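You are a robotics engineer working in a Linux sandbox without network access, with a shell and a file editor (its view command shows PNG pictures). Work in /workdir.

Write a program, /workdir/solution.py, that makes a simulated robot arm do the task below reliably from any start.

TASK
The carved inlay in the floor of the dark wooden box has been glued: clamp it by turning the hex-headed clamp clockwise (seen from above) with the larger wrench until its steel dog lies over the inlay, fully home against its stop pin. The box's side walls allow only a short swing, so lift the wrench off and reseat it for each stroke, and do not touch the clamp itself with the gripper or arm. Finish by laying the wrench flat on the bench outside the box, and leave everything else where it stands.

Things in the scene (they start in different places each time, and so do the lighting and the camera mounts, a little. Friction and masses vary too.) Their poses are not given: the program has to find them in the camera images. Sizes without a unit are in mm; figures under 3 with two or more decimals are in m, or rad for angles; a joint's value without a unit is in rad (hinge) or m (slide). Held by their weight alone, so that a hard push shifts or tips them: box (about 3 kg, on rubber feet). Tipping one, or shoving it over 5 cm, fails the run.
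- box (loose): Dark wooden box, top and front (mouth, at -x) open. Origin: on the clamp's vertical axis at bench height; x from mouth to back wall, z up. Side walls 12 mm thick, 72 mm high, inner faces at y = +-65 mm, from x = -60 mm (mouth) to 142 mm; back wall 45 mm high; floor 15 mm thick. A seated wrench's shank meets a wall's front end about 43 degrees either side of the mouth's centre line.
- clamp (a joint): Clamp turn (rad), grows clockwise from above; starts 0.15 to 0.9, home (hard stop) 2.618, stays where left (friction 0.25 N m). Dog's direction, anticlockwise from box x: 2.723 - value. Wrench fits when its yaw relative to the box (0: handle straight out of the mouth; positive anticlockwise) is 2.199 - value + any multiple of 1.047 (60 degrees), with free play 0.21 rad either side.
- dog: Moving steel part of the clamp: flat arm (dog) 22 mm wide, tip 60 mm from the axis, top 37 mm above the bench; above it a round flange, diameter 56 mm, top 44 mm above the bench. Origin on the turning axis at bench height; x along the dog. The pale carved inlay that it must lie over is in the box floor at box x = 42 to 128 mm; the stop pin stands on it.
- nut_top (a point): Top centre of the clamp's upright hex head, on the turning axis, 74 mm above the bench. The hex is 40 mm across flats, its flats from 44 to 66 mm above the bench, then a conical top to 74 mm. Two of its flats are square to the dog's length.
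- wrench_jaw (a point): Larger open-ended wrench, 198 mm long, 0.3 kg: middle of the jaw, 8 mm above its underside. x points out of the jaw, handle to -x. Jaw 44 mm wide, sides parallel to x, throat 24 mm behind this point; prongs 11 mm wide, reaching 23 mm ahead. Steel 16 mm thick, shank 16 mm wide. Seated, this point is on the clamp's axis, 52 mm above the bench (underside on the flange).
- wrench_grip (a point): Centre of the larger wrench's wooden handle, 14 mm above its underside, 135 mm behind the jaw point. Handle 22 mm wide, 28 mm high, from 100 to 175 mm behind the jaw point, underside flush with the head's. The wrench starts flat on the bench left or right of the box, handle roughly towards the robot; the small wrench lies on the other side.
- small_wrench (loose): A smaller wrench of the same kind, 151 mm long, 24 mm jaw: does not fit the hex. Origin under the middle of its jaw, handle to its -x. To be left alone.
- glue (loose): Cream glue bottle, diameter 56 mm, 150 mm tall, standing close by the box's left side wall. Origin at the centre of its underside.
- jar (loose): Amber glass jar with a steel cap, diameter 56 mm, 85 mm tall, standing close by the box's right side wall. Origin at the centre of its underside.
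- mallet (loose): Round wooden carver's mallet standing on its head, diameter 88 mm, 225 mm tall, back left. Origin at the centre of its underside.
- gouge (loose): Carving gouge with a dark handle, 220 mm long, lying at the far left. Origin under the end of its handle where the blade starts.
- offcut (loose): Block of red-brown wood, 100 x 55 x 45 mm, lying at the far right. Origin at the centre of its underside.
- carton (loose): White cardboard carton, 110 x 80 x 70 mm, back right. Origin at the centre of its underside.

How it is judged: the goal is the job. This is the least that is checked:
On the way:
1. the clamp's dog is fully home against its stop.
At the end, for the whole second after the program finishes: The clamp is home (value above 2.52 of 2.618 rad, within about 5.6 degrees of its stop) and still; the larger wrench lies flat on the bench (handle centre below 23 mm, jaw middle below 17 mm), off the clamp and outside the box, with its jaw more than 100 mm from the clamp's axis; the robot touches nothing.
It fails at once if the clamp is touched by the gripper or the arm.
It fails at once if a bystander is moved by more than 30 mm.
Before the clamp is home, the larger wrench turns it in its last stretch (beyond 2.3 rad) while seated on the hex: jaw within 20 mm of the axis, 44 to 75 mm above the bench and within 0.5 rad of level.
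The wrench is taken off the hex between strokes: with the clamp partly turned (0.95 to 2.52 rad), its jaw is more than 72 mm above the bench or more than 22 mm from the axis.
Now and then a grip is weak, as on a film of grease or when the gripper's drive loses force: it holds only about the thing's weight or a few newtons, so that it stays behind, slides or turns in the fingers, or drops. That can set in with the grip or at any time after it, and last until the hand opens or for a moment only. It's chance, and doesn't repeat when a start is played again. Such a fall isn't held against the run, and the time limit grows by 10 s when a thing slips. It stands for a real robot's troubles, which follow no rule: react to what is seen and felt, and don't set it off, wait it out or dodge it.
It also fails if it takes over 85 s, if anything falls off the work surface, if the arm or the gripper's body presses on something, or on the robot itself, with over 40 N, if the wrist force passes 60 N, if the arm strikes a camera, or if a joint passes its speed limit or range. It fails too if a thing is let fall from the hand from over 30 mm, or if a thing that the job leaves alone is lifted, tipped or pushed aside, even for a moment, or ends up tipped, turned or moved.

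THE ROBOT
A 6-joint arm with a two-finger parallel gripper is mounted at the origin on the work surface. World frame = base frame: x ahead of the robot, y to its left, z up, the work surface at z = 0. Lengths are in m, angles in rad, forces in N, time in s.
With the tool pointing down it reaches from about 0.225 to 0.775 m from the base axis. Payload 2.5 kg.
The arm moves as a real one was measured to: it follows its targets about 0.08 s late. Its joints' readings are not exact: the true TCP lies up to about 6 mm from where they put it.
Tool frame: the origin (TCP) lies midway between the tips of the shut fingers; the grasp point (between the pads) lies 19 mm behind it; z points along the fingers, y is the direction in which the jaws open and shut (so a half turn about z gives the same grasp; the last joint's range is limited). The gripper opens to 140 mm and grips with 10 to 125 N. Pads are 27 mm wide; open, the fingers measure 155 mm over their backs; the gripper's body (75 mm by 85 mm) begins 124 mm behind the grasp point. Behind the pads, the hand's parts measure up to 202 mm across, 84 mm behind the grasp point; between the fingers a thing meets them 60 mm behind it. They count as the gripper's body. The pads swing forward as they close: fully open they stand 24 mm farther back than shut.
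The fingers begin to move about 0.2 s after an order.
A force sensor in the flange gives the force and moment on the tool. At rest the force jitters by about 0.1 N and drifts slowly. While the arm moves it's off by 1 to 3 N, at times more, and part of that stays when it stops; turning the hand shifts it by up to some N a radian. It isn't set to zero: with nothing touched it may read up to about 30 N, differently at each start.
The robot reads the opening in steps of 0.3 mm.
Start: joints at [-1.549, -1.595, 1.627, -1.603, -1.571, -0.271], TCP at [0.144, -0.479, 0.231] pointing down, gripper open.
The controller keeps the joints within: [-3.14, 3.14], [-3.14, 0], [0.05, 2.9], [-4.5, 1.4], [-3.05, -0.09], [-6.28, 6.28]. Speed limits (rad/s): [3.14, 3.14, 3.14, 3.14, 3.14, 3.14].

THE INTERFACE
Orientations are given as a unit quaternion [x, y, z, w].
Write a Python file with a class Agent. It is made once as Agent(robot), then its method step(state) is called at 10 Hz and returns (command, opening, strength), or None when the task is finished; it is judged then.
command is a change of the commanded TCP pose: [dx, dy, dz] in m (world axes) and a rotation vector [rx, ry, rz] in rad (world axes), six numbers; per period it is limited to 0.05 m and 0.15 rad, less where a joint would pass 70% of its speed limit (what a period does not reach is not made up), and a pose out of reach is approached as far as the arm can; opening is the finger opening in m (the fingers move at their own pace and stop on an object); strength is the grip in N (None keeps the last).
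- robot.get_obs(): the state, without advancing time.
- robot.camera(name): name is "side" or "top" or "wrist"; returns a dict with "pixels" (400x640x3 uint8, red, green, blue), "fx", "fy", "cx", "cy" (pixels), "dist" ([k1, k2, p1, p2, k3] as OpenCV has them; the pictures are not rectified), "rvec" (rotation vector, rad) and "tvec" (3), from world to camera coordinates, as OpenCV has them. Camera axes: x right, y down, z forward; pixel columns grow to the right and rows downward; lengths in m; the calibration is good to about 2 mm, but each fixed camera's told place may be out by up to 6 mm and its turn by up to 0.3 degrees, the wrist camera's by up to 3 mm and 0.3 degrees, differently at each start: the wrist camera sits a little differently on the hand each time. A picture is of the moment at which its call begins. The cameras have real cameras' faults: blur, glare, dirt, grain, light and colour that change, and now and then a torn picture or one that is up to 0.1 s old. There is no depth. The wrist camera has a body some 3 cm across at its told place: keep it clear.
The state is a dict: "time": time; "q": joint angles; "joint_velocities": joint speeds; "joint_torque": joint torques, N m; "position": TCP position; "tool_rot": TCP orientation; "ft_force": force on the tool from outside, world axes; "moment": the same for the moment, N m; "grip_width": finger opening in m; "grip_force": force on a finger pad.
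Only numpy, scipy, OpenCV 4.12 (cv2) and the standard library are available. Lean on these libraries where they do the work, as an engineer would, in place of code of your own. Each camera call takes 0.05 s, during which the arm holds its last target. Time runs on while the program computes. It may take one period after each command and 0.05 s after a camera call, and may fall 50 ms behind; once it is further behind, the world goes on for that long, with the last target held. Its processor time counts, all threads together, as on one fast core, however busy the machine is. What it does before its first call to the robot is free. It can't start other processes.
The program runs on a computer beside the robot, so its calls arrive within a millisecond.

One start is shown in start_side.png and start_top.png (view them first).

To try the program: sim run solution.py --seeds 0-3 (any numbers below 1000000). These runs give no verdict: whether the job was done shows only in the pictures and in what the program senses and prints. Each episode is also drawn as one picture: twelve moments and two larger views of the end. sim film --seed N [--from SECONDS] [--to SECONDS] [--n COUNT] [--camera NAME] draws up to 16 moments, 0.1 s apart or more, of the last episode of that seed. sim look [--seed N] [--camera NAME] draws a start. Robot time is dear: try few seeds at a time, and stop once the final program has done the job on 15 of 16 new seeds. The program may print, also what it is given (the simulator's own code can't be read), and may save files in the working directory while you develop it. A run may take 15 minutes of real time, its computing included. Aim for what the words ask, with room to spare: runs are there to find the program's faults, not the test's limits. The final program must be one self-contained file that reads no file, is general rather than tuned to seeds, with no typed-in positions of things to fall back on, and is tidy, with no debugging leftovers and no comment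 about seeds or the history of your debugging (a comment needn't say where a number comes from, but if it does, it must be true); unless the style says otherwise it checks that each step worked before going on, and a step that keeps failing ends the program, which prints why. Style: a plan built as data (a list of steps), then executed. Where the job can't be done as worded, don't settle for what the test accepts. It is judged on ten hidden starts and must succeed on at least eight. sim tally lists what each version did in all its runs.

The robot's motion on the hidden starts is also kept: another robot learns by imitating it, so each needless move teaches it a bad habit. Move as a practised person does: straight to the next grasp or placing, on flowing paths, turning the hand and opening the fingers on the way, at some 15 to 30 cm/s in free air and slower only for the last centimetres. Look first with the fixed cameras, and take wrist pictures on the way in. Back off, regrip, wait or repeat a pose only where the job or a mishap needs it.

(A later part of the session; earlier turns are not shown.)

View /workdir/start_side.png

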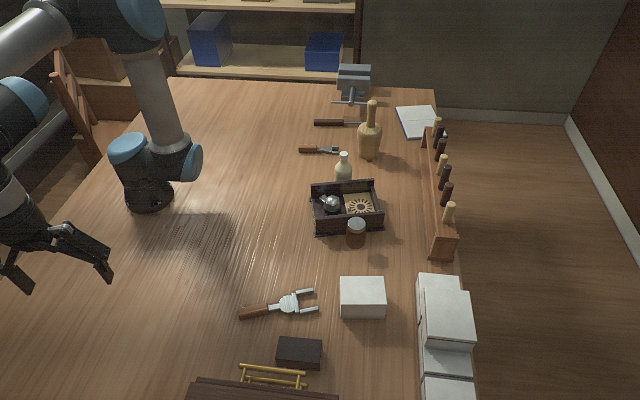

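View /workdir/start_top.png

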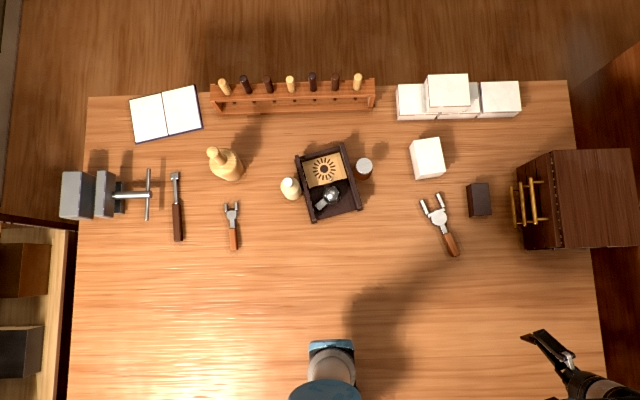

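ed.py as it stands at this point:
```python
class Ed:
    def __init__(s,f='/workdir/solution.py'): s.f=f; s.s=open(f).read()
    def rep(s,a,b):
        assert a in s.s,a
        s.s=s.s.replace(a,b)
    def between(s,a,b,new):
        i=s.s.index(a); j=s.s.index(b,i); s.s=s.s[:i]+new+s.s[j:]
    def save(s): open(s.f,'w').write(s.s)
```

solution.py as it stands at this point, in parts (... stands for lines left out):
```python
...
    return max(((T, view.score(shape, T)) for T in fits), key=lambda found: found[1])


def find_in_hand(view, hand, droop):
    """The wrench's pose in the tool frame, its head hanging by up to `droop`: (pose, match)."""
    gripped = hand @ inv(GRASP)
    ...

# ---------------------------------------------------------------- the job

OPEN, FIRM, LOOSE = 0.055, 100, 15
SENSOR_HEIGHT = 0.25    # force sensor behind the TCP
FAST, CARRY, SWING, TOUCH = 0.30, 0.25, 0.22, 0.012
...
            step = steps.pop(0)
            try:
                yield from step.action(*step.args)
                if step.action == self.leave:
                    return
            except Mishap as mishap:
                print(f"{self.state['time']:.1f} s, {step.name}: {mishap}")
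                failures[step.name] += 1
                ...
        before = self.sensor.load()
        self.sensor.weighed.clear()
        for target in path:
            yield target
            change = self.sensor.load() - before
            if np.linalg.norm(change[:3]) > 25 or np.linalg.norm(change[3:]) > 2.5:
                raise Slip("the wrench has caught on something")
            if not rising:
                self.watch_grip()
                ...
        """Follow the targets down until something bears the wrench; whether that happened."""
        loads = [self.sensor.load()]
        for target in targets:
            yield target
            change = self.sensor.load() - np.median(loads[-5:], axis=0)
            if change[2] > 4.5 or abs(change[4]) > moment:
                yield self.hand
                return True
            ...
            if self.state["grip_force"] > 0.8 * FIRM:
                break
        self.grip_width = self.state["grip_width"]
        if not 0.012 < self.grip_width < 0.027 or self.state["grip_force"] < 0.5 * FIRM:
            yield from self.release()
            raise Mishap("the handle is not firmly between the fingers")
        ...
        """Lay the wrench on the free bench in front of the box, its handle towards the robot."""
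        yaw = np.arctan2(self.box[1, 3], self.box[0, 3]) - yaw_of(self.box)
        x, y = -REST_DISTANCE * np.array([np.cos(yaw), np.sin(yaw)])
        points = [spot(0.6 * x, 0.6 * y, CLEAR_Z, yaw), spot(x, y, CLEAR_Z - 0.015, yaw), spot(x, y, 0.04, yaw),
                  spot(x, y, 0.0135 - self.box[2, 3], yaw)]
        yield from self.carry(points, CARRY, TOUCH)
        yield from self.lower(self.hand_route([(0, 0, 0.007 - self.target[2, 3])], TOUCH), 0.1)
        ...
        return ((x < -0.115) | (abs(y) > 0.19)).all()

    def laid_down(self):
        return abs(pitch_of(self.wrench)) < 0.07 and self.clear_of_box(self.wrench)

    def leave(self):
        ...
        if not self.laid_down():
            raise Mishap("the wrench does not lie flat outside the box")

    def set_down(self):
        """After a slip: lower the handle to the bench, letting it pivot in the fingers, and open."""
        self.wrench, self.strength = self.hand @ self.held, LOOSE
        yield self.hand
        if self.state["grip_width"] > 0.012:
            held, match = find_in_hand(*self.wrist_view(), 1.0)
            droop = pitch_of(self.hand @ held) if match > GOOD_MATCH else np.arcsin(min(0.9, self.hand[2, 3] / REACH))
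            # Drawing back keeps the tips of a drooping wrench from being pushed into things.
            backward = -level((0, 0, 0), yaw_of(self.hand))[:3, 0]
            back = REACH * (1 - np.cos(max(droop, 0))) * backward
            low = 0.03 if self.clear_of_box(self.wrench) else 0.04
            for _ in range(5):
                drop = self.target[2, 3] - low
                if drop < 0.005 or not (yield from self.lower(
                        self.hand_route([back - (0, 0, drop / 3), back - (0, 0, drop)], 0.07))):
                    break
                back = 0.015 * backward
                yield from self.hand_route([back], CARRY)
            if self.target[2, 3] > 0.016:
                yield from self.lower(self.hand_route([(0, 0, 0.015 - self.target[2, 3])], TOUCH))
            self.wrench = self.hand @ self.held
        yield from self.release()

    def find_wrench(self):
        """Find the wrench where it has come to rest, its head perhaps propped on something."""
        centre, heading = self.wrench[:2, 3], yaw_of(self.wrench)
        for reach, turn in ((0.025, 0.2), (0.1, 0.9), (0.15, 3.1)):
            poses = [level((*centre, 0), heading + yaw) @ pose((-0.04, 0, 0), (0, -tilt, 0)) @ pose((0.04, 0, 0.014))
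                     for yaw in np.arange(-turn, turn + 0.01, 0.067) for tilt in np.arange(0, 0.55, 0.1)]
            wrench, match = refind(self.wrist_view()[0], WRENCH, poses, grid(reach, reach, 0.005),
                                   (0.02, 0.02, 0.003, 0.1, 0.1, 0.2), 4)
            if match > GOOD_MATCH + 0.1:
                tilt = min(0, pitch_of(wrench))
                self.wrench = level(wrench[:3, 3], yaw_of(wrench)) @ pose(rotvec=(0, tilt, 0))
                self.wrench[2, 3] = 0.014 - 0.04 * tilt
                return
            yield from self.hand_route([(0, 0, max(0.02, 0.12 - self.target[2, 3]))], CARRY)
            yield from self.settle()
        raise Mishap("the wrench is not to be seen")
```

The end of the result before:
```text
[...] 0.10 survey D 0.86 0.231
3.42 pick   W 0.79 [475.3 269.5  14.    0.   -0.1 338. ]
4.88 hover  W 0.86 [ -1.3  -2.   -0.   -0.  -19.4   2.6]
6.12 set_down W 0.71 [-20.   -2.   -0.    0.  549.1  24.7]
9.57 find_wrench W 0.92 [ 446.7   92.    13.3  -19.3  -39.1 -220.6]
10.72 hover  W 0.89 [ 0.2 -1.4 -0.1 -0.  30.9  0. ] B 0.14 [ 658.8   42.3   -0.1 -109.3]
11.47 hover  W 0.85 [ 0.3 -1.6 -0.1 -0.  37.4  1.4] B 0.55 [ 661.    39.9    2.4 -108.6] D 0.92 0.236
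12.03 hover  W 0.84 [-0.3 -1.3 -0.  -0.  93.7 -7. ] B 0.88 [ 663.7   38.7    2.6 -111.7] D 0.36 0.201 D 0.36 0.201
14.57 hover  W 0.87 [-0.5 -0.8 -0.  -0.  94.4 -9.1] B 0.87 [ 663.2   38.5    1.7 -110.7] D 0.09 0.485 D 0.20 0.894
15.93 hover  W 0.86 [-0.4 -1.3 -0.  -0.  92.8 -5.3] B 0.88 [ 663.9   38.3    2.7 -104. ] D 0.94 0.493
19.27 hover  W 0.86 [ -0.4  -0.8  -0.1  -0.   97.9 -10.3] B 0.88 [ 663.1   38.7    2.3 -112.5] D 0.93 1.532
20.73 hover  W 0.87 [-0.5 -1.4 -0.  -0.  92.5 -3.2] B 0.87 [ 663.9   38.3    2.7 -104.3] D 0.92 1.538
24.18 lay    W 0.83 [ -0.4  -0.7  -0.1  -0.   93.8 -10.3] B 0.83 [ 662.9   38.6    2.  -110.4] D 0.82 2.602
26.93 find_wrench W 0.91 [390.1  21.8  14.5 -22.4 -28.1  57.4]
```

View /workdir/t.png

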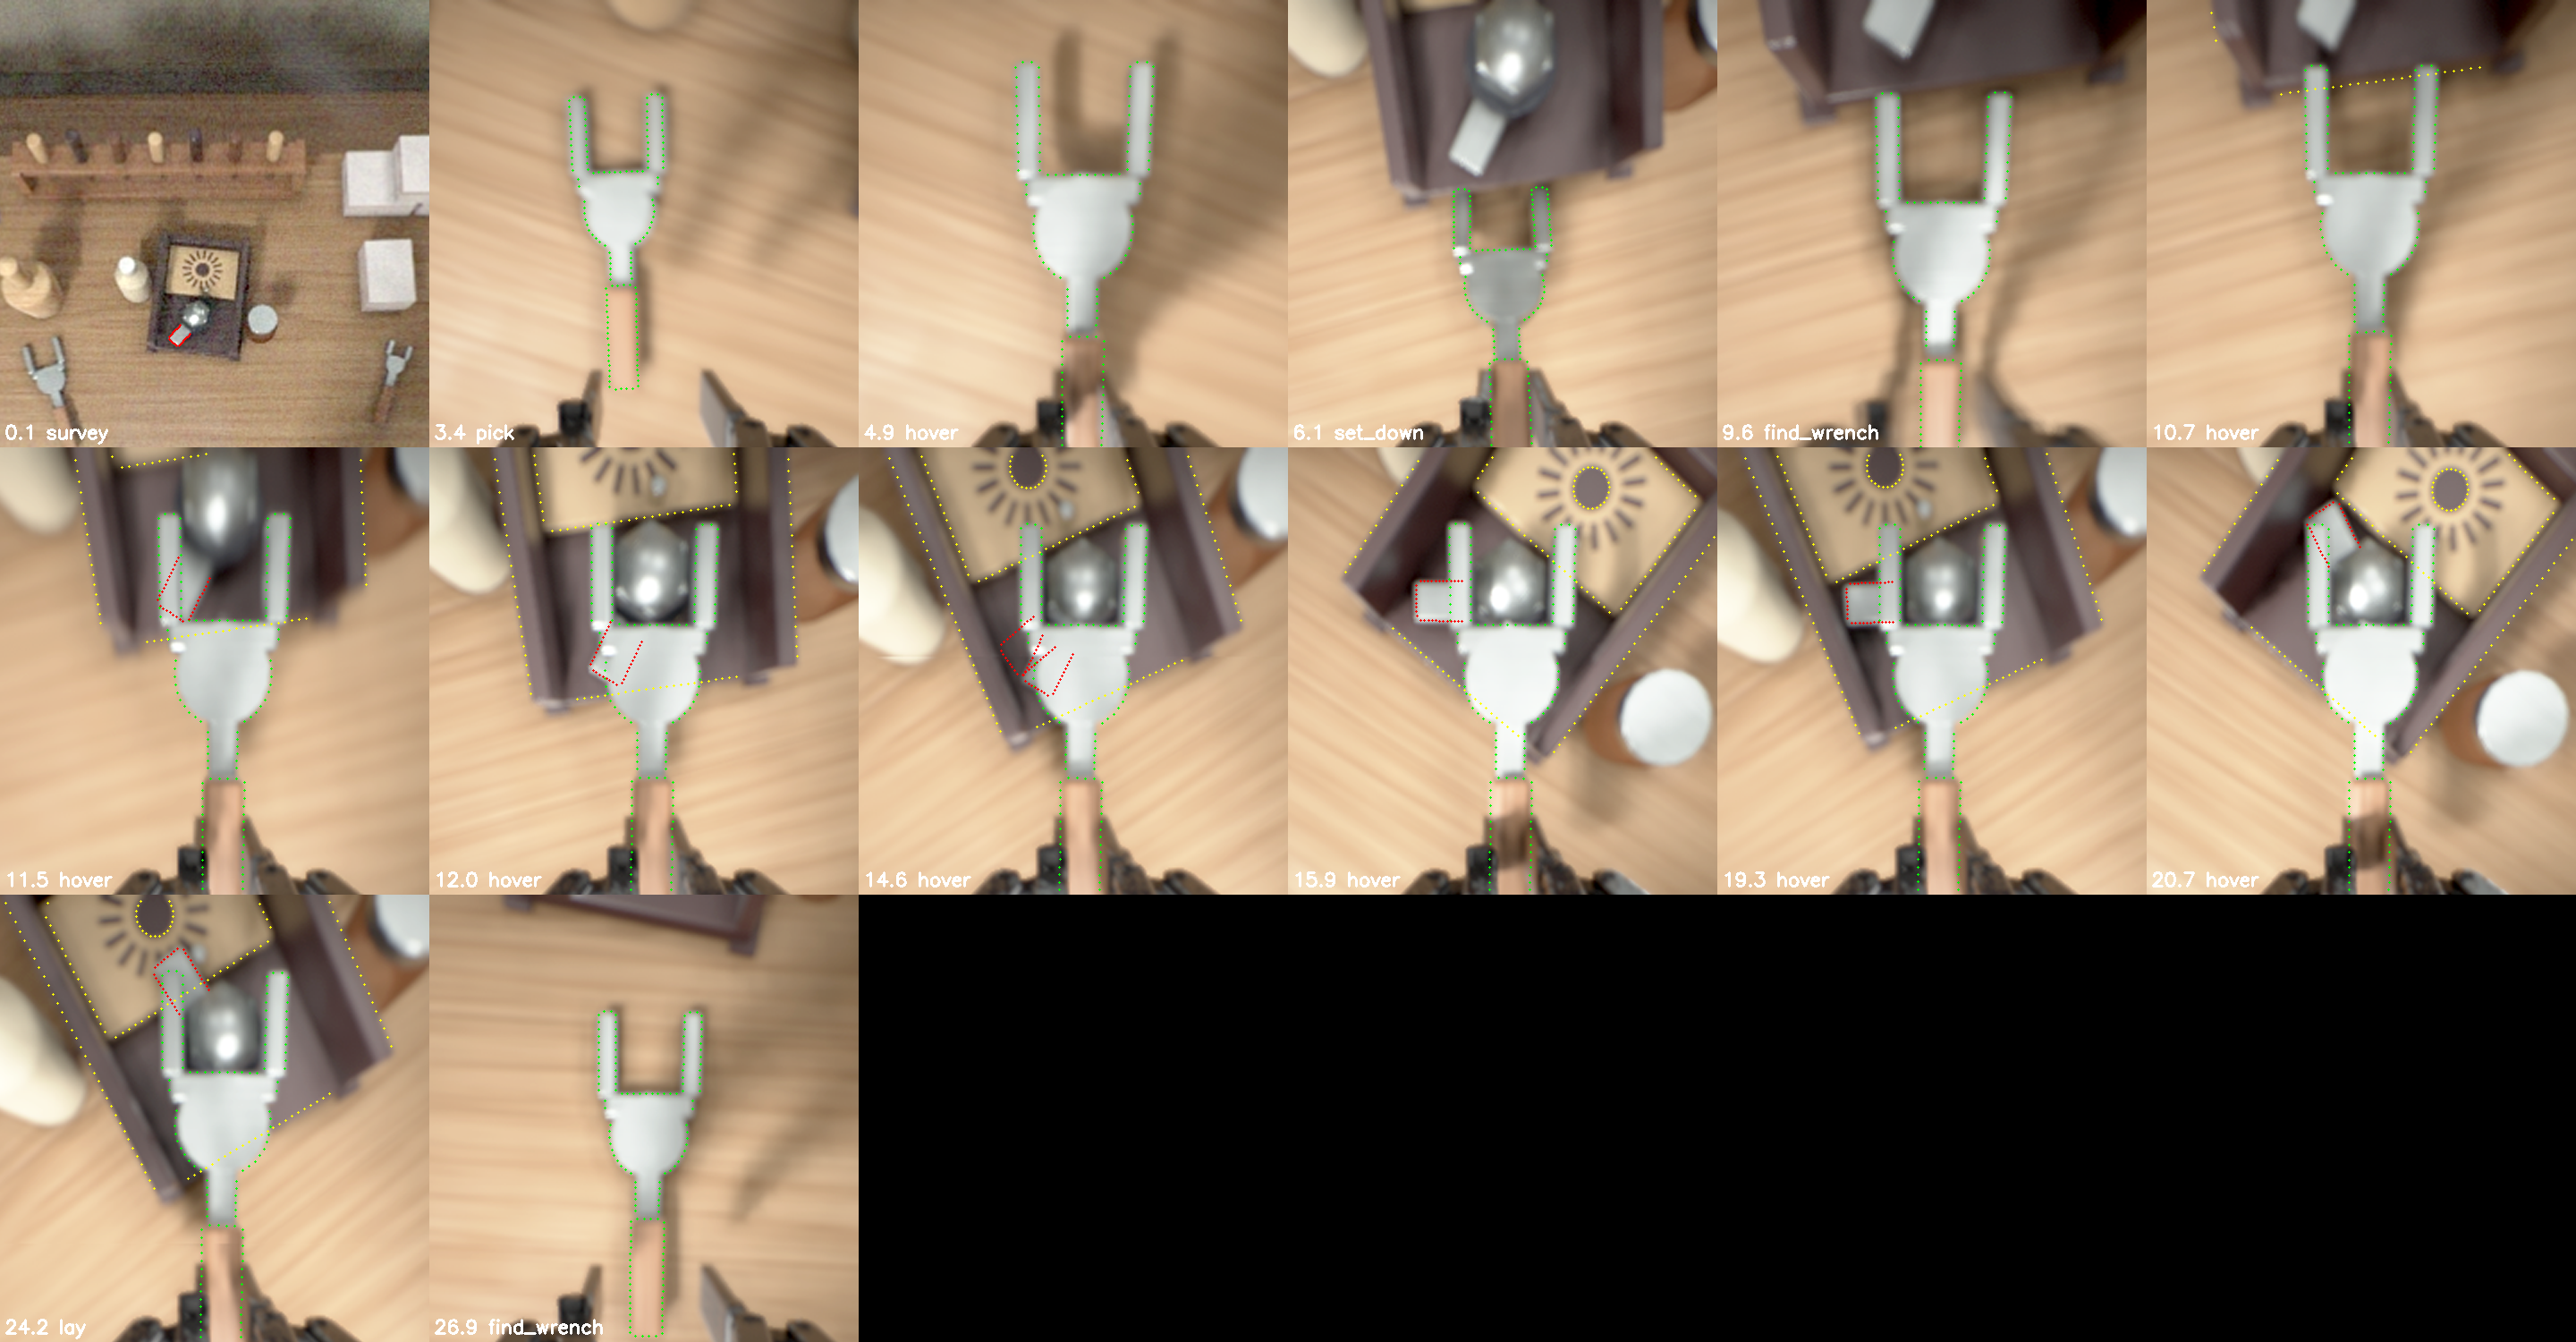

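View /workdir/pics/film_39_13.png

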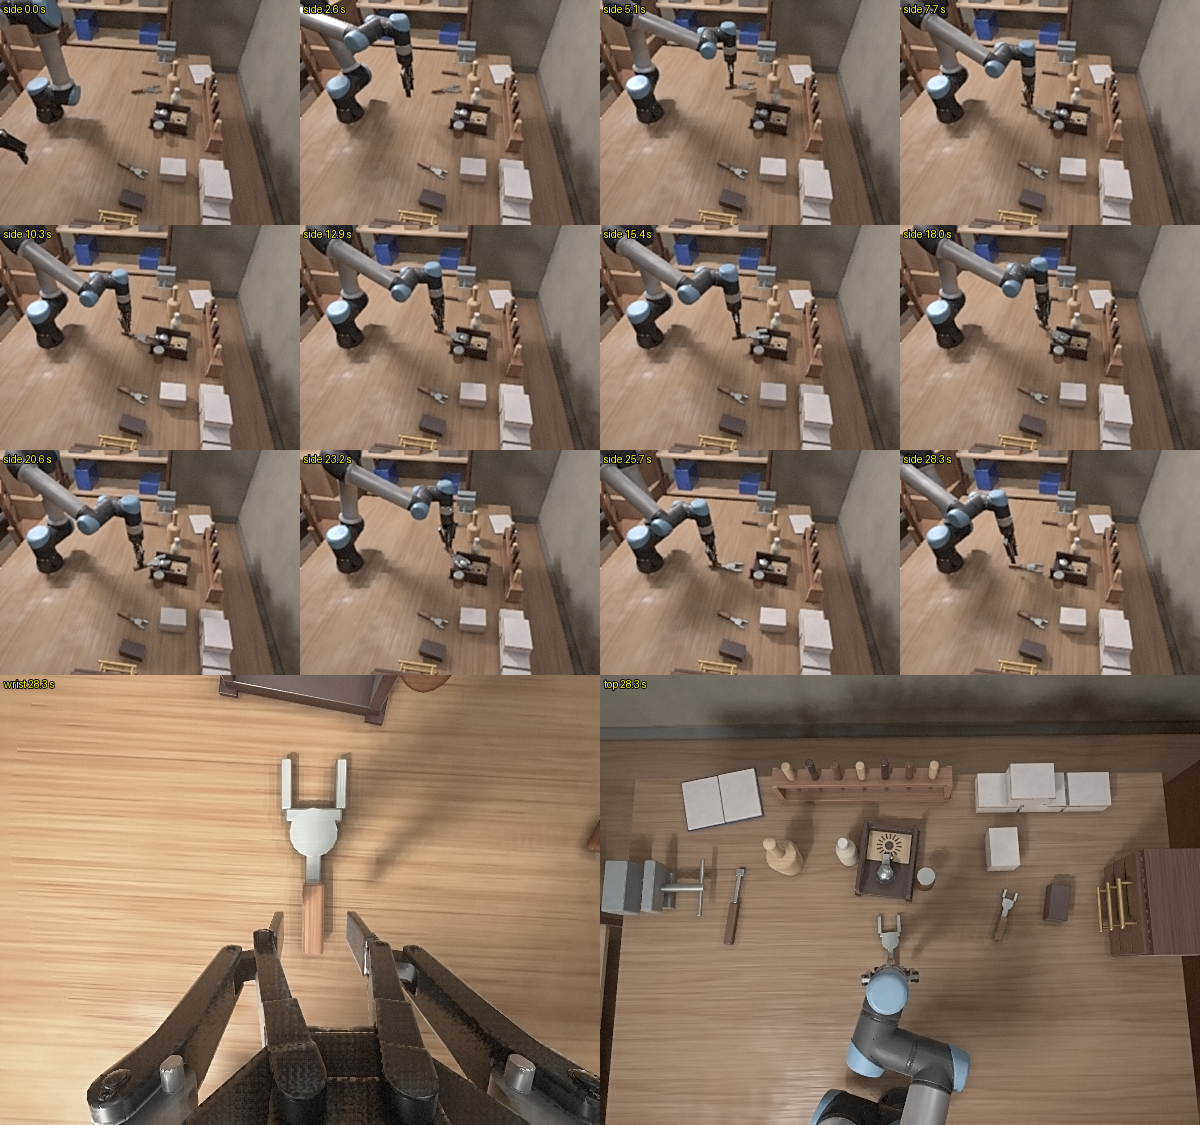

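```bash
cd /workdir; python3 - <<'E'
from ed import Ed
e=Ed(); rep=e.rep; between=e.between
rep('''            yield target
            change = self.sensor.load() - np.median''','''            yield target
            if self.state["grip_width"] < EMPTY:
                break
            change = self.sensor.load() - np.median''')
rep("OPEN, FIRM, LOOSE = 0.055, 100, 15","OPEN, EMPTY, TOO_WIDE = 0.055, 0.012, 0.027      # finger openings; the handle lies between the last two\nFIRM, LOOSE = 100, 15")
rep('if not 0.012 < self.grip_width < 0.027 or','if not EMPTY < self.grip_width < TOO_WIDE or')
rep('''        points = [spot(0.6 * x, 0.6 * y, CLEAR_Z, yaw), spot(x, y, CLEAR_Z - 0.015, yaw), spot(x, y, 0.04, yaw),
                  spot(x, y, 0.0135 - self.box[2, 3], yaw)]''','''        # A wrench that seems to droop in the hand may have slid down instead, and touch early.
        doubt = JAW[0, 3] * max(0, pitch_of(GRASP @ self.held) - 0.02)
        points = [spot(0.6 * x, 0.6 * y, CLEAR_Z, yaw), spot(x, y, CLEAR_Z - 0.015, yaw), spot(x, y, 0.04, yaw),
                  spot(x, y, 0.0135 + doubt - self.box[2, 3], yaw)]''')
e.s=e.s[:e.s.index("    def set_down")]+'''    def set_down(self):
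        """After a slip: lower the handle to the bench, letting it pivot in the fingers, and open."""
        self.wrench, self.strength = self.hand @ self.held, LOOSE
        yield self.hand
        held, match = find_in_hand(*self.wrist_view(), 1.0)
        if match > GOOD_MATCH or self.state["grip_width"] < TOO_WIDE:
            droop = pitch_of(self.hand @ held) if match > GOOD_MATCH else np.arcsin(min(0.9, self.hand[2, 3] / REACH))
            # Drawing back keeps the tips of a drooping wrench from being pushed into things.
            backward = -level((0, 0, 0), yaw_of(self.hand))[:3, 0]
            back = REACH * (1 - np.cos(max(droop, 0))) * backward
            low = 0.03 if self.clear_of_box(self.wrench) else 0.04
            for _ in range(5):
                drop = np.array([0, 0, low - self.target[2, 3]])
                if drop[2] > -0.005:
                    break
                if not (yield from self.lower(self.hand_route([back + drop / 3, back + drop], 0.07))):
                    break
                back = 0.015 * backward
                yield from self.hand_route([back], CARRY)
            if self.target[2, 3] > 0.016:
                yield from self.lower(self.hand_route([(0, 0, 0.015 - self.target[2, 3])], TOUCH))
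            self.wrench = self.hand @ self.held
        yield from self.release()

    def find_wrench(self):
        """Find the wrench where it has come to rest, searching ever more widely."""
        for reach, turn, enough, rise in ((0.025, 0.2, 0.68, 0), (0.1, 0.9, 0.58, 0), (0.15, 3.1, 0.48, 0.13)):
            if self.target[2, 3] < rise - 0.01:
                yield from self.hand_route([(0, 0, rise - self.target[2, 3])], CARRY)
                yield from self.settle()
            poses = [resting(self.wrench[:2, 3], yaw_of(self.wrench) + yaw, tilt)
                     for yaw in np.arange(-turn, turn + 0.01, 0.067) for tilt in np.arange(0, 0.55, 0.1)]
            wrench, match = refind(self.wrist_view()[0], WRENCH, poses, grid(reach, reach, 0.005),
                                   (0.02, 0.02, 0.003, 0.1, 0.1, 0.2), 4)
            if match > enough:
                tilt = -pitch_of(wrench) - 0.025        # its bright head looks a little nearer than it is
                self.wrench = resting(wrench[:2, 3], yaw_of(wrench), tilt if tilt > 0.045 else 0)
                return
        raise Mishap("the wrench is not to be seen")
'''
rep("def find_in_hand",'''def resting(xy, yaw, tilt):
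    """The wrench with its handle's end on the bench and its head propped up by `tilt`."""
    return level((*xy, 0.014 * np.cos(tilt) + 0.04 * np.sin(tilt)), yaw) @ pose(rotvec=(0, -tilt, 0))


def find_in_hand''')
rep("abs(pitch_of(self.wrench)) < 0.07 and","abs(pitch_of(self.wrench)) < 0.04 and")
rep('''                if step.action == self.leave:
                    return''','''                if step.action == self.leave:
                    print(f"Done: the clamp stands at {self.value:.2f} rad and the wrench lies on the bench.")
                    return''')
e.save()
E
sed -n '215,$p' solution.py
```

```text
        merit = (mid > left) * (mid >= right) * mid * np.exp(-(steps[1:-1] / reach) ** 2)
        i, k = np.arange(len(uv)), merit.argmax(1)
        left, mid, right = left[i, k], mid[i, k], right[i, k]
        offset = steps[1:-1][k] + 0.25 * (right - left) / np.maximum(2 * mid - left - right, 1e-6)
        strength = (merit[i, k] > 0) * mid ** 2 / (mid ** 2 + (3 * self.noise) ** 2)
        return np.clip(offset, -reach, reach), strength


def fit(views, shape, T, spread, reaches=(5, 4, 3, 2, 2), prior=None):
    """Pull a model at pose T onto the pictures' edges. spread: how far the pose may be from the
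    prior (T by default), along and about the model's axes."""
    prior = T if prior is None else prior
    stiffness = np.diag(1 / np.array(spread) ** 2)
    masks = [view.visible(shape, T) for view in views]
    nudges = [pose(d[:3], d[3:]) for d in 1e-4 * np.eye(6)]
    for reach in reaches:
        A, b = stiffness.copy(), -stiffness @ vector_of(inv(prior) @ T)
        for view, seen in zip(views, masks):
            if not seen.any():
                continue
            uv, n = (a[seen] for a in view.outline(shape, T))
            offset, strength = view.find_edges(uv, n, shape.shade[seen], reach)
            moved = view.project(np.array([apply(T @ d, shape.points[seen]) for d in nudges]))
            J = ((moved - uv) * n).sum(2).T / 1e-4
            # An edge whose side face is turned to the camera is less sharply defined.
            sight = apply(inv(T), view.eye) - shape.points[seen]
            facing = (sight * shape.normals[seen]).sum(1) > 0
            weight = strength / (1 + (offset / (0.4 * reach)) ** 2) * np.where(facing & (shape.shade[seen] == 0), 0.15, 0.5)
            A += J.T @ (weight[:, None] * J)
            b += J.T @ (weight * offset)
        d = np.linalg.solve(A, b)
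        T = T @ pose(d[:3], d[3:])
    return T


def grid(half_x, half_y, step):
    x, y = (np.arange(-h, h + 1e-9, step) for h in (half_x, half_y))
    return np.array(np.meshgrid(x, y, [0.0])).reshape(3, -1).T


def search(view, shape, poses, shifts, blur, count, stride=2):
    """The best few distinct placements among the poses, each tried at every shift."""
    table = np.array([view.scores(shape, T, shifts, blur, stride) for T in poses])
    best, which = table.max(0), table.argmax(0)
    found = []
    for _ in range(count):
        i = best.argmax()
        found.append(pose(shifts[i]) @ poses[which[i]])
        best[np.linalg.norm(shifts - shifts[i], axis=1) < 0.015] = -1
    return found


# ---------------------------------------------------------------- finding things

HOME = 2.618            # clamp value at the stop
DOG_AT_ZERO = 2.723     # dog's direction in the box at clamp value 0
FIT_AT_ZERO = 2.199     # wrench yaw in the box that fits the hex at clamp value 0
SIXTH = np.pi / 3
LAG = 0.31              # of the hex behind the turning hand: free play and give
GOOD_MATCH = 0.35


class Mishap(Exception):
    """A step did not have its result."""


class Slip(Mishap):
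    """The wrench has moved in the fingers or left them."""


def turned(T, half, step):
    """Pose T turned about its z axis by up to `half` either way."""
    return [T @ level((0, 0, 0), yaw) for yaw in np.arange(-half, half + 1e-6, step)]


def locate(views, shape, poses, shifts):
    """Find a thing lying level, in the fixed cameras' pictures: its pose in the first view, unless
    the second is much clearer. None if it is not seen."""
    lying = (0.02, 0.02, 1e-4, 1e-4, 1e-4, 0.3)
    found = []
    for guess in [T for view in views for T in search(view, shape, poses, shifts, 1.5, 3)]:
        fits = [fit([view], shape, guess, lying, (4, 3, 2)) for view in views]
        found.append((fits, [view.score(shape, T) for view, T in zip(views, fits)]))
    fits, matches = max(found, key=lambda candidate: sum(candidate[1]))
    i = 0 if matches[0] > 0.7 * matches[1] else 1
    guess = search(views[i], shape, turned(fits[i], 0.1, 0.02), grid(0.014, 0.014, 0.002), 0.5, 1, stride=1)[0]
    T = fit([views[i]], shape, guess, lying, (2, 1.5, 1.5))
    return T if views[i].score(shape, T) > GOOD_MATCH else None


def refind(view, shape, poses, shifts, spread, count=1, prior=None):
    """Find a thing near the given poses, in a wrist picture: (pose, match)."""
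    fits = [fit([view], shape, T, spread, prior=prior) for T in search(view, shape, poses, shifts, 1.5, count)]
    return max(((T, view.score(shape, T)) for T in fits), key=lambda found: found[1])


def resting(xy, yaw, tilt):
    """The wrench with its handle's end on the bench and its head propped up by `tilt`."""
    return level((*xy, 0.014 * np.cos(tilt) + 0.04 * np.sin(tilt)), yaw) @ pose(rotvec=(0, -tilt, 0))


def find_in_hand(view, hand, droop):
    """The wrench's pose in the tool frame, its head hanging by up to `droop`: (pose, match)."""
    gripped = hand @ inv(GRASP)
    poses = [gripped @ pose(rotvec=(0, pitch, 0)) for pitch in np.arange(-0.12, droop, 0.03)]
    wrench, match = refind(view, WRENCH, poses, grid(0.027, 0.006, 0.003) @ gripped[:3, :3].T,
                           (0.02, 0.005, 5e-4, 1e-3, 0.3, 0.05), prior=gripped)
    return inv(hand) @ wrench, match


def read_clamp(view, box, low, high):
    """The clamp's value between low and high, from where its dog points: (value, match)."""
    view.covers.append((BOX, box, 0))
    dogs = [box @ level((0, 0, 0), DOG_AT_ZERO - value) for value in np.arange(low, high, 0.04)]
    dog = search(view, DOG, dogs, np.zeros((1, 3)), 1.0, 1, stride=1)[0]
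    dog = fit([view], DOG, dog, (3e-4, 3e-4, 1e-4, 1e-4, 1e-4, 0.2), (3, 2, 2))
    match = view.score(DOG, dog)
    view.covers.pop()
    return (DOG_AT_ZERO - yaw_of(inv(box) @ dog) + 1) % (2 * np.pi) - 1, match


# ---------------------------------------------------------------- paths

PERIOD = 0.1
ACCELERATION = 0.7
TURN_RADIUS = 0.2       # a turn of one radian counts as this much travel


def spot(x, y, z, yaw):
    """A level pose as a path's control point."""
    return np.array([x, y, z, 0, 0, yaw])


def trajectory(points, tip, speed, arrival):
    """Poses, one per period, along a spline with the given control points (position and rotation
    vector). The tool, at inv(tip) from these poses, slows for bends and ends at speed `arrival`."""
    k = min(3, len(points) - 1)
    spline = BSpline(np.r_[[0] * k, np.linspace(0, 1, len(points) - k + 1), [1] * k], points, k)
    u = np.linspace(0, 1, 120)
    p = spline(u)
    tool = np.c_[p[:, :3] + Rotation.from_rotvec(p[:, 3:]).apply(inv(tip)[:3, 3]), TURN_RADIUS * p[:, 3:]]
    d = np.diff(tool, axis=0)
    ds = np.maximum(np.linalg.norm(d.reshape(-1, 2, 3), axis=2).max(1), 1e-7)
    s = np.r_[0, np.cumsum(ds)]
    bend = np.linalg.norm(np.diff(d / ds[:, None], axis=0), axis=1) / ds[1:]
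    v = np.r_[0, np.sqrt(ACCELERATION / np.maximum(bend, 1e-6)), arrival]
    v = np.minimum(v, np.minimum(speed, arrival + 4 * (s[-1] - s)))
    v = np.sqrt((v ** 2 + 2 * ACCELERATION * np.abs(s[:, None] - s)).min(1))
    t = np.r_[0, np.cumsum(2 * ds / (v[1:] + v[:-1]))]
    n = max(1, round(t[-1] / PERIOD))
    return [pose(q[:3], q[3:]) for q in spline(np.interp(np.arange(1, n + 1) / n * t[-1], t, u))]


# ---------------------------------------------------------------- the force sensor

HAND_INERTIA = 0.2      # moment on the sensor for each m/s^2 of the hand


class LoadSensor:
    """Force and moment on the hand, in the axes of a held wrench. The sensor's offset shifts as the
    hand turns; that shift is learnt from the moves in free air and taken out."""

    def __init__(self):
        self.recent, self.weighed = deque(maxlen=3), deque(maxlen=8)
        self.normal, self.sums = np.diag([1e-6, 0.1, 0.02, 0.02]), np.zeros((4, 6))
        self.shift = np.zeros((2, 6))

    def update(self, state, axes):
        raw = np.r_[state["ft_force"] @ axes, state["moment"] @ axes]
        self.recent.append((state["time"], state["position"], axes, raw))

    def load(self):
        _, _, axes, raw = self.recent[-1]
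        return raw - axes[:2, 0] @ self.shift

    def learn(self, holding):
        """Take the previous reading as one in free air. It is passed over if a picture has just
        made the arm falter."""
        if len(self.recent) < 3:
            return
        (t0, p0, _, _), (t1, p1, axes, raw), (t2, p2, _, _) = self.recent
        if abs(t1 - t0 - PERIOD) + abs(t2 - t1 - PERIOD) > 0.02:
            return
        ax, ay, _ = (p0 - 2 * p1 + p2) @ axes / PERIOD ** 2
        still = raw - HAND_INERTIA * np.array([0, 0, 0, -ay, ax, 0])
        terms = np.r_[1, holding, axes[:2, 0]]
        self.normal += np.outer(terms, terms)
        self.sums += np.outer(terms, still)
        self.shift = np.linalg.solve(self.normal, self.sums)[2:]
        self.weighed.append((axes[:2, 0], still))

    def lightened(self):
        """Whether the nose-down moment in free air has just fallen, and stayed so."""
        moments = [(still - heading @ self.shift)[4] for heading, still in self.weighed]
        return len(moments) > 3 and max(moments[-2:]) < np.median(moments[:-2]) - 0.09


# ---------------------------------------------------------------- the job

OPEN, EMPTY, TOO_WIDE = 0.055, 0.012, 0.027      # finger openings; the handle lies between the last two
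FIRM, LOOSE = 100, 15
SENSOR_HEIGHT = 0.25    # force sensor behind the TCP
FAST, CARRY, SWING, TOUCH = 0.30, 0.25, 0.22, 0.012

# The jaw point in the box's frame.
SEAT_Z, GATE_Z, CLEAR_Z = 0.055, 0.083, 0.092
STANDOFF = 0.004        # behind the axis, so that the throat clears the hex's corner
SEAT_YAW_MAX, END_YAW, WALL_YAW = 0.69, -0.69, -0.76
REST_DISTANCE = 0.14
REACH = 0.158           # from the grip to the prongs' tips
CLAMP_FRICTION, STOP_TORQUE = 0.25, 0.15
GIVE = 7e-5             # metres a period for each newton on the jaw

Step = namedtuple("Step", "name action args", defaults=((),))


def on_axis(z, yaw, standoff=STANDOFF):
    return spot(-standoff * np.cos(yaw), -standoff * np.sin(yaw), z, yaw)


def fitting_yaw(value, near):
    """The wrench yaw nearest to `near` that sits square on the hex."""
    return near + (FIT_AT_ZERO - value - near + SIXTH / 2) % SIXTH - SIXTH / 2


def strokes(value):
    """(seating yaw, is it the last) of each stroke from this clamp value to home."""
    while True:
        yaw = fitting_yaw(value, SEAT_YAW_MAX + 0.08 - SIXTH / 2)
        value += max(0, yaw - LAG - END_YAW)
        last = value > HOME - 0.3
        yield yaw, last
        if last:
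            return


class Agent:
    def __init__(self, robot):
        self.robot = robot
        self.state = self.hand = self.target = self.mount = None
        self.opening, self.strength = OPEN, FIRM
        self.box = self.wrench = self.value = None
        self.held = None        # the wrench in the tool frame, while it is in the hand
        self.seated = self.stop_felt = self.home = False
        self.grip_width = self.unloaded = None
        self.sensor = LoadSensor()
        self.job = self.execute()

    def step(self, state):
        self.state = state
        self.hand = pose(state["position"], Rotation.from_quat(state["tool_rot"]).as_rotvec())
        self.sensor.update(state, (self.hand @ inv(GRASP))[:3, :3])
        if self.target is None:
            self.target = self.hand
        target = next(self.job, None)
        if target is None:
            return None
        move = target[:3, 3] - self.target[:3, 3]
        turn = rotvec_of(target @ inv(self.target))
        share = 1 / max(1, np.linalg.norm(move) / 0.045, np.linalg.norm(turn) / 0.14)
        move, turn = share * move, share * turn
        self.target = pose(self.target[:3, 3] + move, rotvec_of(pose(rotvec=turn) @ self.target))
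        return np.r_[move, turn], self.opening, self.strength

    # ------------------------------------------------------------ the plan

    def plan(self):
        """The steps that remain, from how things stand."""
        steps = []
        if self.held is None:
            if self.home and self.laid_down():
                return [Step("let go", self.leave)]
            steps.append(Step("pick up the wrench", self.pick))
        if not self.home:
            for yaw, last in strokes(self.value):
                steps += [Step("bring the jaw over the hex", self.hover, (yaw,)),
                          Step("seat the wrench", self.seat, (yaw,)),
                          Step("turn the clamp", self.turn, (last,))]
        return steps + [Step("lay the wrench down", self.lay), Step("let go", self.leave)]

    def execute(self):
        steps, failures = [Step("survey the bench", self.survey)], Counter()
        while True:
            steps = steps or self.plan()
            step = steps.pop(0)
            try:
                yield from step.action(*step.args)
                if step.action == self.leave:
                    print(f"Done: the clamp stands at {self.value:.2f} rad and the wrench lies on the bench.")
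                    return
            except Mishap as mishap:
                print(f"{self.state['time']:.1f} s, {step.name}: {mishap}")
                failures[step.name] += 1
                if failures[step.name] > 4:
                    print(f"Giving up: could not {step.name}.")
                    if self.held is not None:
                        yield from self.set_down()
                    return
                if isinstance(mishap, Slip):
                    steps = [Step("set the wrench down", self.set_down), Step("find the wrench", self.find_wrench)]
                elif self.held is None:
                    steps = [step] if self.value is None else [Step("find the wrench", self.find_wrench)]
                else:
                    steps = []

    # ------------------------------------------------------------ senses

    def jaw_load(self):
        """Force (forward, sideways, up) and torque about the vertical at the jaw. Most are taken
        from the moments, which are much steadier than the forces."""
        change = self.sensor.load() - self.unloaded
        up = np.sign(change[2]) * max(0, abs(change[2]) - 1.5)
        forward = -(change[4] + JAW[0, 3] * up) / SENSOR_HEIGHT
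        sideways = change[3] / SENSOR_HEIGHT
        return np.array([forward, sideways, up]), change[5] - JAW[0, 3] * sideways

    def jaw(self):
        """The held wrench's jaw in the box's frame."""
        return inv(self.box) @ self.hand @ self.held @ JAW

    def wrist_view(self):
        """A wrist picture, and the hand's pose at the moment that it shows."""
        shot = self.robot.camera("wrist")
        view, hand = View(shot), camera_pose(shot) @ inv(self.mount)
        view.covers.append((HAND, hand, 0))
        return view, hand

    def see_grip(self):
        """Measure how the wrench sits in the hand. Returns the picture, the wrench masked."""
        for _ in range(2):
            view, hand = self.wrist_view()
            held, match = find_in_hand(view, hand, 0.25)
< truncated lines 333-372 >
...self, frame, tip, points, speed, arrival=0.03):
        """Tool targets that lead tip(), a pose in the tool frame, by the control points, given in
        frame(). Either may be measured anew on the way; the path then bends to suit."""
        anchor, grip = frame(), tip()
        path = trajectory([vector_of(inv(anchor) @ self.target @ grip), *points], grip, speed, arrival)
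        for i, local in enumerate(path):
            share = max(0.35, 1 / (len(path) - i))
            anchor, grip = blend(anchor, frame(), share), blend(grip, tip(), share)
            yield anchor @ local @ inv(grip)

    def jaw_route(self, points, speed, arrival=0.03):
        return self.route(lambda: self.box, lambda: self.held @ JAW, points, speed, arrival)

    def hand_route(self, offsets, speed):
        """Move the hand by offsets in world axes, without turning it."""
        start = self.target
        tip = inv(start) @ pose(start[:3, 3])
        return self.route(lambda: pose(start[:3, 3]), lambda: tip, [spot(*d, 0) for d in offsets], speed)

    def settle(self):
        """Wait for the arm to reach its target."""
        for _ in range(6):
            if np.linalg.norm(vector_of(inv(self.target) @ self.hand) * (1, 1, 1, .2, .2, .2)) < 0.0015:
                return
            yield self.target
        self.target = self.hand

    def lift_points(self):
        """Control points that raise the jaw from where it is to above the hex and the walls."""
        jaw = inv(self.box) @ self.target @ self.held @ JAW
        (x, y, z), yaw = jaw[:3, 3], yaw_of(jaw)
        if z > GATE_Z - 0.008:
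            return []
        if self.seated:
            return [spot(x, y, z, yaw + 0.1), spot(x, y, z + 0.012, yaw + 0.2), spot(x, y, GATE_Z, yaw + 0.25),
                    spot(x, y, CLEAR_Z, yaw + 0.35)]
        if x > -0.095 and abs(y) < 0.11:
            back = 0.005 * np.array([np.cos(yaw), np.sin(yaw)])
            return [spot(*((x, y) - back), height, yaw) for height in (z + 0.01, CLEAR_Z, CLEAR_Z + 0.005)]
        return [spot(x, y, z + 0.04, yaw)]

    def carry(self, points, speed, arrival=0.03):
        """Targets that lift the wrench and carry it by the control points. Once it is up, one
        picture shows how it is held and, off the hex, how far the clamp has turned."""
        path = self.jaw_route(self.lift_points() + points, speed, arrival)
        look_height = min(self.jaw()[2, 3] + 0.025, GATE_Z - 0.006)
        rising, self.seated = self.jaw()[2, 3] < look_height, False
        before = self.sensor.load()
        self.sensor.weighed.clear()
        for target in path:
            yield target
            change = self.sensor.load() - before
            if np.linalg.norm(change[:3]) > 25 or np.linalg.norm(change[3:]) > 2.5:
                raise Slip("the wrench has caught on something")
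            if not rising:
                self.watch_grip()
                continue
            self.feel_grip()
            if self.jaw()[2, 3] > look_height:
                rising, view = False, self.see_grip()
                if np.linalg.norm(self.jaw()[:2, 3]) < 0.1:
                    self.see_box(view)
                    if self.home and self.value < HOME - 0.05:
                        self.home = False
                        raise Mishap("the dog is short of its stop")

    def lower(self, targets, moment=np.inf):
        """Follow the targets down until something bears the wrench; whether that happened."""
        loads = [self.sensor.load()]
        for target in targets:
            yield target
            if self.state["grip_width"] < EMPTY:
                break
            change = self.sensor.load() - np.median(loads[-5:], axis=0)
            if change[2] > 4.5 or abs(change[4]) > moment:
                yield self.hand
                return True
            loads.append(self.sensor.load())
        return False

    def release(self):
        self.opening, self.held, self.seated = OPEN, None, False
        for _ in range(10):
            yield self.target
            if self.state["grip_width"] > 0.035:
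                return

    # ------------------------------------------------------------ the steps

    def survey(self):
        """Find box, dog and wrench with the fixed cameras."""
        yield self.target
        views = [View(self.robot.camera(name)) for name in ("top", "side")]
        self.mount = inv(self.hand) @ camera_pose(self.robot.camera("wrist"))
        self.box = locate(views, BOX, turned(pose((0.6, 0, 0)), 0.6, 0.1), grid(0.16, 0.2, 0.008))
        self.wrench = locate(views, WRENCH, turned(pose((0.44, 0, 0.014)), 0.8, 0.1), grid(0.16, 0.48, 0.008))
        if self.box is None or self.wrench is None:
            raise Mishap("box or wrench not found")
        self.value = read_clamp(views[0], self.box, 0.05, 1.0)[0]

    def pick(self):
        handle = inv(GRASP)
        gap = vector_of(inv(self.wrench) @ self.target @ handle)
        points = [spot(0, 0, 0, 0)]
        looked = abs(gap[1]) < 0.012 and abs(gap[5]) < 0.25 and np.linalg.norm(gap[:3]) < 0.05
        if not looked:
            if np.linalg.norm(gap[:3]) > 0.2:
                points = [np.r_[0.35 * gap[:2], 0.17, 0.15 * gap[3:]], spot(0, 0, 0.12, 0), spot(0, 0, 0.07, 0)] + points
            else:
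                points = [np.r_[gap[:2], max(gap[2], 0.08), gap[3:]], spot(0, 0, 0.08, 0), spot(0, 0, 0.05, 0)] + points
        self.opening, self.strength = OPEN, FIRM
        before = self.sensor.load()
        for target in self.route(lambda: self.wrench, lambda: handle, points, FAST, 0.04):
            yield target
            off = (inv(self.wrench) @ self.hand @ handle)[:3, 3]
            if off[2] > 0.04:
                self.sensor.learn(False)
            if not looked and np.linalg.norm(off) < 0.115:
                wrench, match = refind(self.wrist_view()[0], WRENCH, turned(self.wrench, 0.15, 0.05),
                                       grid(0.028, 0.028, 0.004), (0.02, 0.02, 3e-4, 1e-3, 1e-3, 0.2), 2)
                looked, before = match > GOOD_MATCH, self.sensor.load()
                if looked:
                    self.wrench = wrench
                elif off[2] < 0.06:
                    raise Mishap("the wrench is not where it was seen")
            if looked and self.sensor.load()[2] - before[2] > 20:
                yield from self.hand_route([(0, 0, 0.05)], CARRY)
                raise Mishap("the fingers have met something")
        self.opening = 0
        for _ in range(7):
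            yield self.target
            if self.state["grip_force"] > 0.8 * FIRM:
                break
        self.grip_width = self.state["grip_width"]
        if not EMPTY < self.grip_width < TOO_WIDE or self.state["grip_force"] < 0.5 * FIRM:
            yield from self.release()
            raise Mishap("the handle is not firmly between the fingers")
        self.held = inv(GRASP)

    def hover(self, planned):
        """Carry the jaw to just above the hex, square to its flats, and line it up by sight."""
        yaw = min(planned, SEAT_YAW_MAX)
        jaw = self.jaw()
        (x, y), start = jaw[:2, 3], yaw_of(jaw)
        near = np.hypot(x, y) < 0.06
        points = [on_axis(CLEAR_Z, yaw), on_axis(GATE_Z, yaw)]
        if abs(y) > 0.11:       # round the things that stand beside the box, and in by its mouth
            points = [spot(min(x, -0.13), 0.85 * y, 0.06, start),
                      spot(-0.15, 0.35 * y, CLEAR_Z, (start + yaw) / 2),
                      spot(-0.07, 0, CLEAR_Z + 0.004, yaw)] + points
        elif not near:
            points.insert(0, spot(x, y / 2, CLEAR_Z + 0.004, (start + yaw) / 2))
        for target in self.carry(points, SWING if near else CARRY):
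            yield target
            if not near and np.linalg.norm(self.jaw()[:2, 3]) < 0.045:
                near, box = True, self.see_box(self.see_grip())
                self.box = self.box if box is None else box
        for _ in range(3):
            yield from self.settle()
            box = self.see_box(self.see_grip())
            if box is None:
                yield self.target
                continue
            self.box = box
            yaw = fitting_yaw(self.value, planned)
            if yaw > SEAT_YAW_MAX + 0.13 or abs(yaw - planned) > 0.3:
                raise Mishap("the clamp stands otherwise than planned")
            gate = on_axis(GATE_Z, min(yaw, SEAT_YAW_MAX))
            if np.linalg.norm(self.jaw()[:2, 3] - gate[:2]) < 0.006:
                return
            yield from self.jaw_route([gate], SWING)
        raise Mishap("the jaw cannot be lined up with the hex")

    def seat(self, planned):
        yaw = min(fitting_yaw(self.value, planned), SEAT_YAW_MAX)
        self.unloaded = self.sensor.load()
        points = [on_axis(z, yaw) for z in (GATE_Z - 0.002, GATE_Z - 0.006, GATE_Z - 0.012, SEAT_Z)]
        for target in self.jaw_route(points, 0.06):
            yield target
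            self.feel_grip()
            if self.unloaded[4] - self.sensor.load()[4] > 0.6 and self.jaw()[2, 3] > SEAT_Z + 0.007:
                raise Mishap("the jaw has landed on top of the hex")
        self.seated = True

    def turn(self, last):
        """Swing the handle clockwise, giving way so that the jaw stays centred on the hex."""
        # The pads centre the wrench, so the clamp's axis lies on the tool's plane of symmetry.
        axis = inv(self.hand @ inv(GRASP)) @ self.hand @ self.held @ JAW
        axis = self.target @ inv(GRASP) @ (axis[0, 3] + STANDOFF, 0, axis[2, 3], 1)
        yaw = yaw_of(inv(self.box) @ self.target @ self.held)
        start_value, square = self.value, fitting_yaw(self.value, yaw)
        stop_yaw = square - LAG - (HOME - start_value)
        end = max(WALL_YAW, stop_yaw - 0.1) if last else END_YAW
        centre, rate, torques, self.stop_felt = axis[:3], 0, [], False
        while yaw > end + 1e-3 and not self.stop_felt:
            left = yaw - (stop_yaw if last else end)
            rate = min(rate + 0.3, 0.9, max(0.15, 3.5 * left))
            angle = min(rate * PERIOD, yaw - end)
            yaw -= angle
            give = self.hand[:3, :3] @ inv(GRASP)[:3, :3] @ np.clip(GIVE * self.jaw_load()[0], -0.001, 0.001)
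            yield level(centre + give, -angle) @ pose(-centre) @ self.target
            centre = centre + give
            self.feel_grip()
            if np.linalg.norm(centre - axis[:3]) > 0.015:
                raise Mishap("the jaw is leaving the hex")
            reached = start_value + square - LAG - yaw_of(self.jaw())
            self.value = max(start_value, min(reached, HOME - 0.06))
            torque = self.jaw_load()[1]
            turning = np.median(torques[-6:]) if len(torques) > 3 else CLAMP_FRICTION
            if reached > HOME - 0.08:
                self.stop_felt = torque > turning + STOP_TORQUE
            elif reached > start_value + 0.05:
                torques.append(torque)
            if torque > 1.0 and not self.stop_felt:
                raise Mishap("the clamp does not turn")
        self.home = last
        if self.stop_felt:
            self.value = HOME

    def lay(self):
        """Lay the wrench on the free bench in front of the box, its handle towards the robot."""
        yaw = np.arctan2(self.box[1, 3], self.box[0, 3]) - yaw_of(self.box)
        x, y = -REST_DISTANCE * np.array([np.cos(yaw), np.sin(yaw)])
        # A wrench that seems to droop in the hand may have slid down instead, and touch early.
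        doubt = JAW[0, 3] * max(0, pitch_of(GRASP @ self.held) - 0.02)
        points = [spot(0.6 * x, 0.6 * y, CLEAR_Z, yaw), spot(x, y, CLEAR_Z - 0.015, yaw), spot(x, y, 0.04, yaw),
                  spot(x, y, 0.0135 + doubt - self.box[2, 3], yaw)]
        yield from self.carry(points, CARRY, TOUCH)
        yield from self.lower(self.hand_route([(0, 0, 0.007 - self.target[2, 3])], TOUCH), 0.1)
        self.wrench = self.hand @ self.held

    def clear_of_box(self, wrench):
        x, y, _ = apply(inv(self.box) @ wrench, np.array([JAW[:3, 3], (0, 0, 0)])).T
        return ((x < -0.115) | (abs(y) > 0.19)).all()

    def laid_down(self):
        return abs(pitch_of(self.wrench)) < 0.04 and self.clear_of_box(self.wrench)

    def leave(self):
        """Open, rise clear, and see that the wrench lies flat, outside the box."""
        yield from self.release()
        yield from self.hand_route([(0, 0, 0.05)], CARRY)
        yield from self.find_wrench()
        if not self.laid_down():
            raise Mishap("the wrench does not lie flat outside the box")

    def set_down(self):
        """After a slip: lower the handle to the bench, letting it pivot in the fingers, and open."""
        self.wrench, self.strength = self.hand @ self.held, LOOSE
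        yield self.hand
        held, match = find_in_hand(*self.wrist_view(), 1.0)
        if match > GOOD_MATCH or self.state["grip_width"] < TOO_WIDE:
            droop = pitch_of(self.hand @ held) if match > GOOD_MATCH else np.arcsin(min(0.9, self.hand[2, 3] / REACH))
            # Drawing back keeps the tips of a drooping wrench from being pushed into things.
            backward = -level((0, 0, 0), yaw_of(self.hand))[:3, 0]
            back = REACH * (1 - np.cos(max(droop, 0))) * backward
            low = 0.03 if self.clear_of_box(self.wrench) else 0.04
            for _ in range(5):
                drop = np.array([0, 0, low - self.target[2, 3]])
                if drop[2] > -0.005:
                    break
                if not (yield from self.lower(self.hand_route([back + drop / 3, back + drop], 0.07))):
                    break
                back = 0.015 * backward
                yield from self.hand_route([back], CARRY)
            if self.target[2, 3] > 0.016:
                yield from self.lower(self.hand_route([(0, 0, 0.015 - self.target[2, 3])], TOUCH))
            self.wrench = self.hand @ self.held
        yield from self.release()

    def find_wrench(self):
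        """Find the wrench where it has come to rest, searching ever more widely."""
        for reach, turn, enough, rise in ((0.025, 0.2, 0.68, 0), (0.1, 0.9, 0.58, 0), (0.15, 3.1, 0.48, 0.13)):
            if self.target[2, 3] < rise - 0.01:
                yield from self.hand_route([(0, 0, rise - self.target[2, 3])], CARRY)
                yield from self.settle()
            poses = [resting(self.wrench[:2, 3], yaw_of(self.wrench) + yaw, tilt)
                     for yaw in np.arange(-turn, turn + 0.01, 0.067) for tilt in np.arange(0, 0.55, 0.1)]
            wrench, match = refind(self.wrist_view()[0], WRENCH, poses, grid(reach, reach, 0.005),
                                   (0.02, 0.02, 0.003, 0.1, 0.1, 0.2), 4)
            if match > enough:
                tilt = -pitch_of(wrench) - 0.025        # its bright head looks a little nearer than it is
                self.wrench = resting(wrench[:2, 3], yaw_of(wrench), tilt if tilt > 0.045 else 0)
                return
        raise Mishap("the wrench is not to be seen")
```

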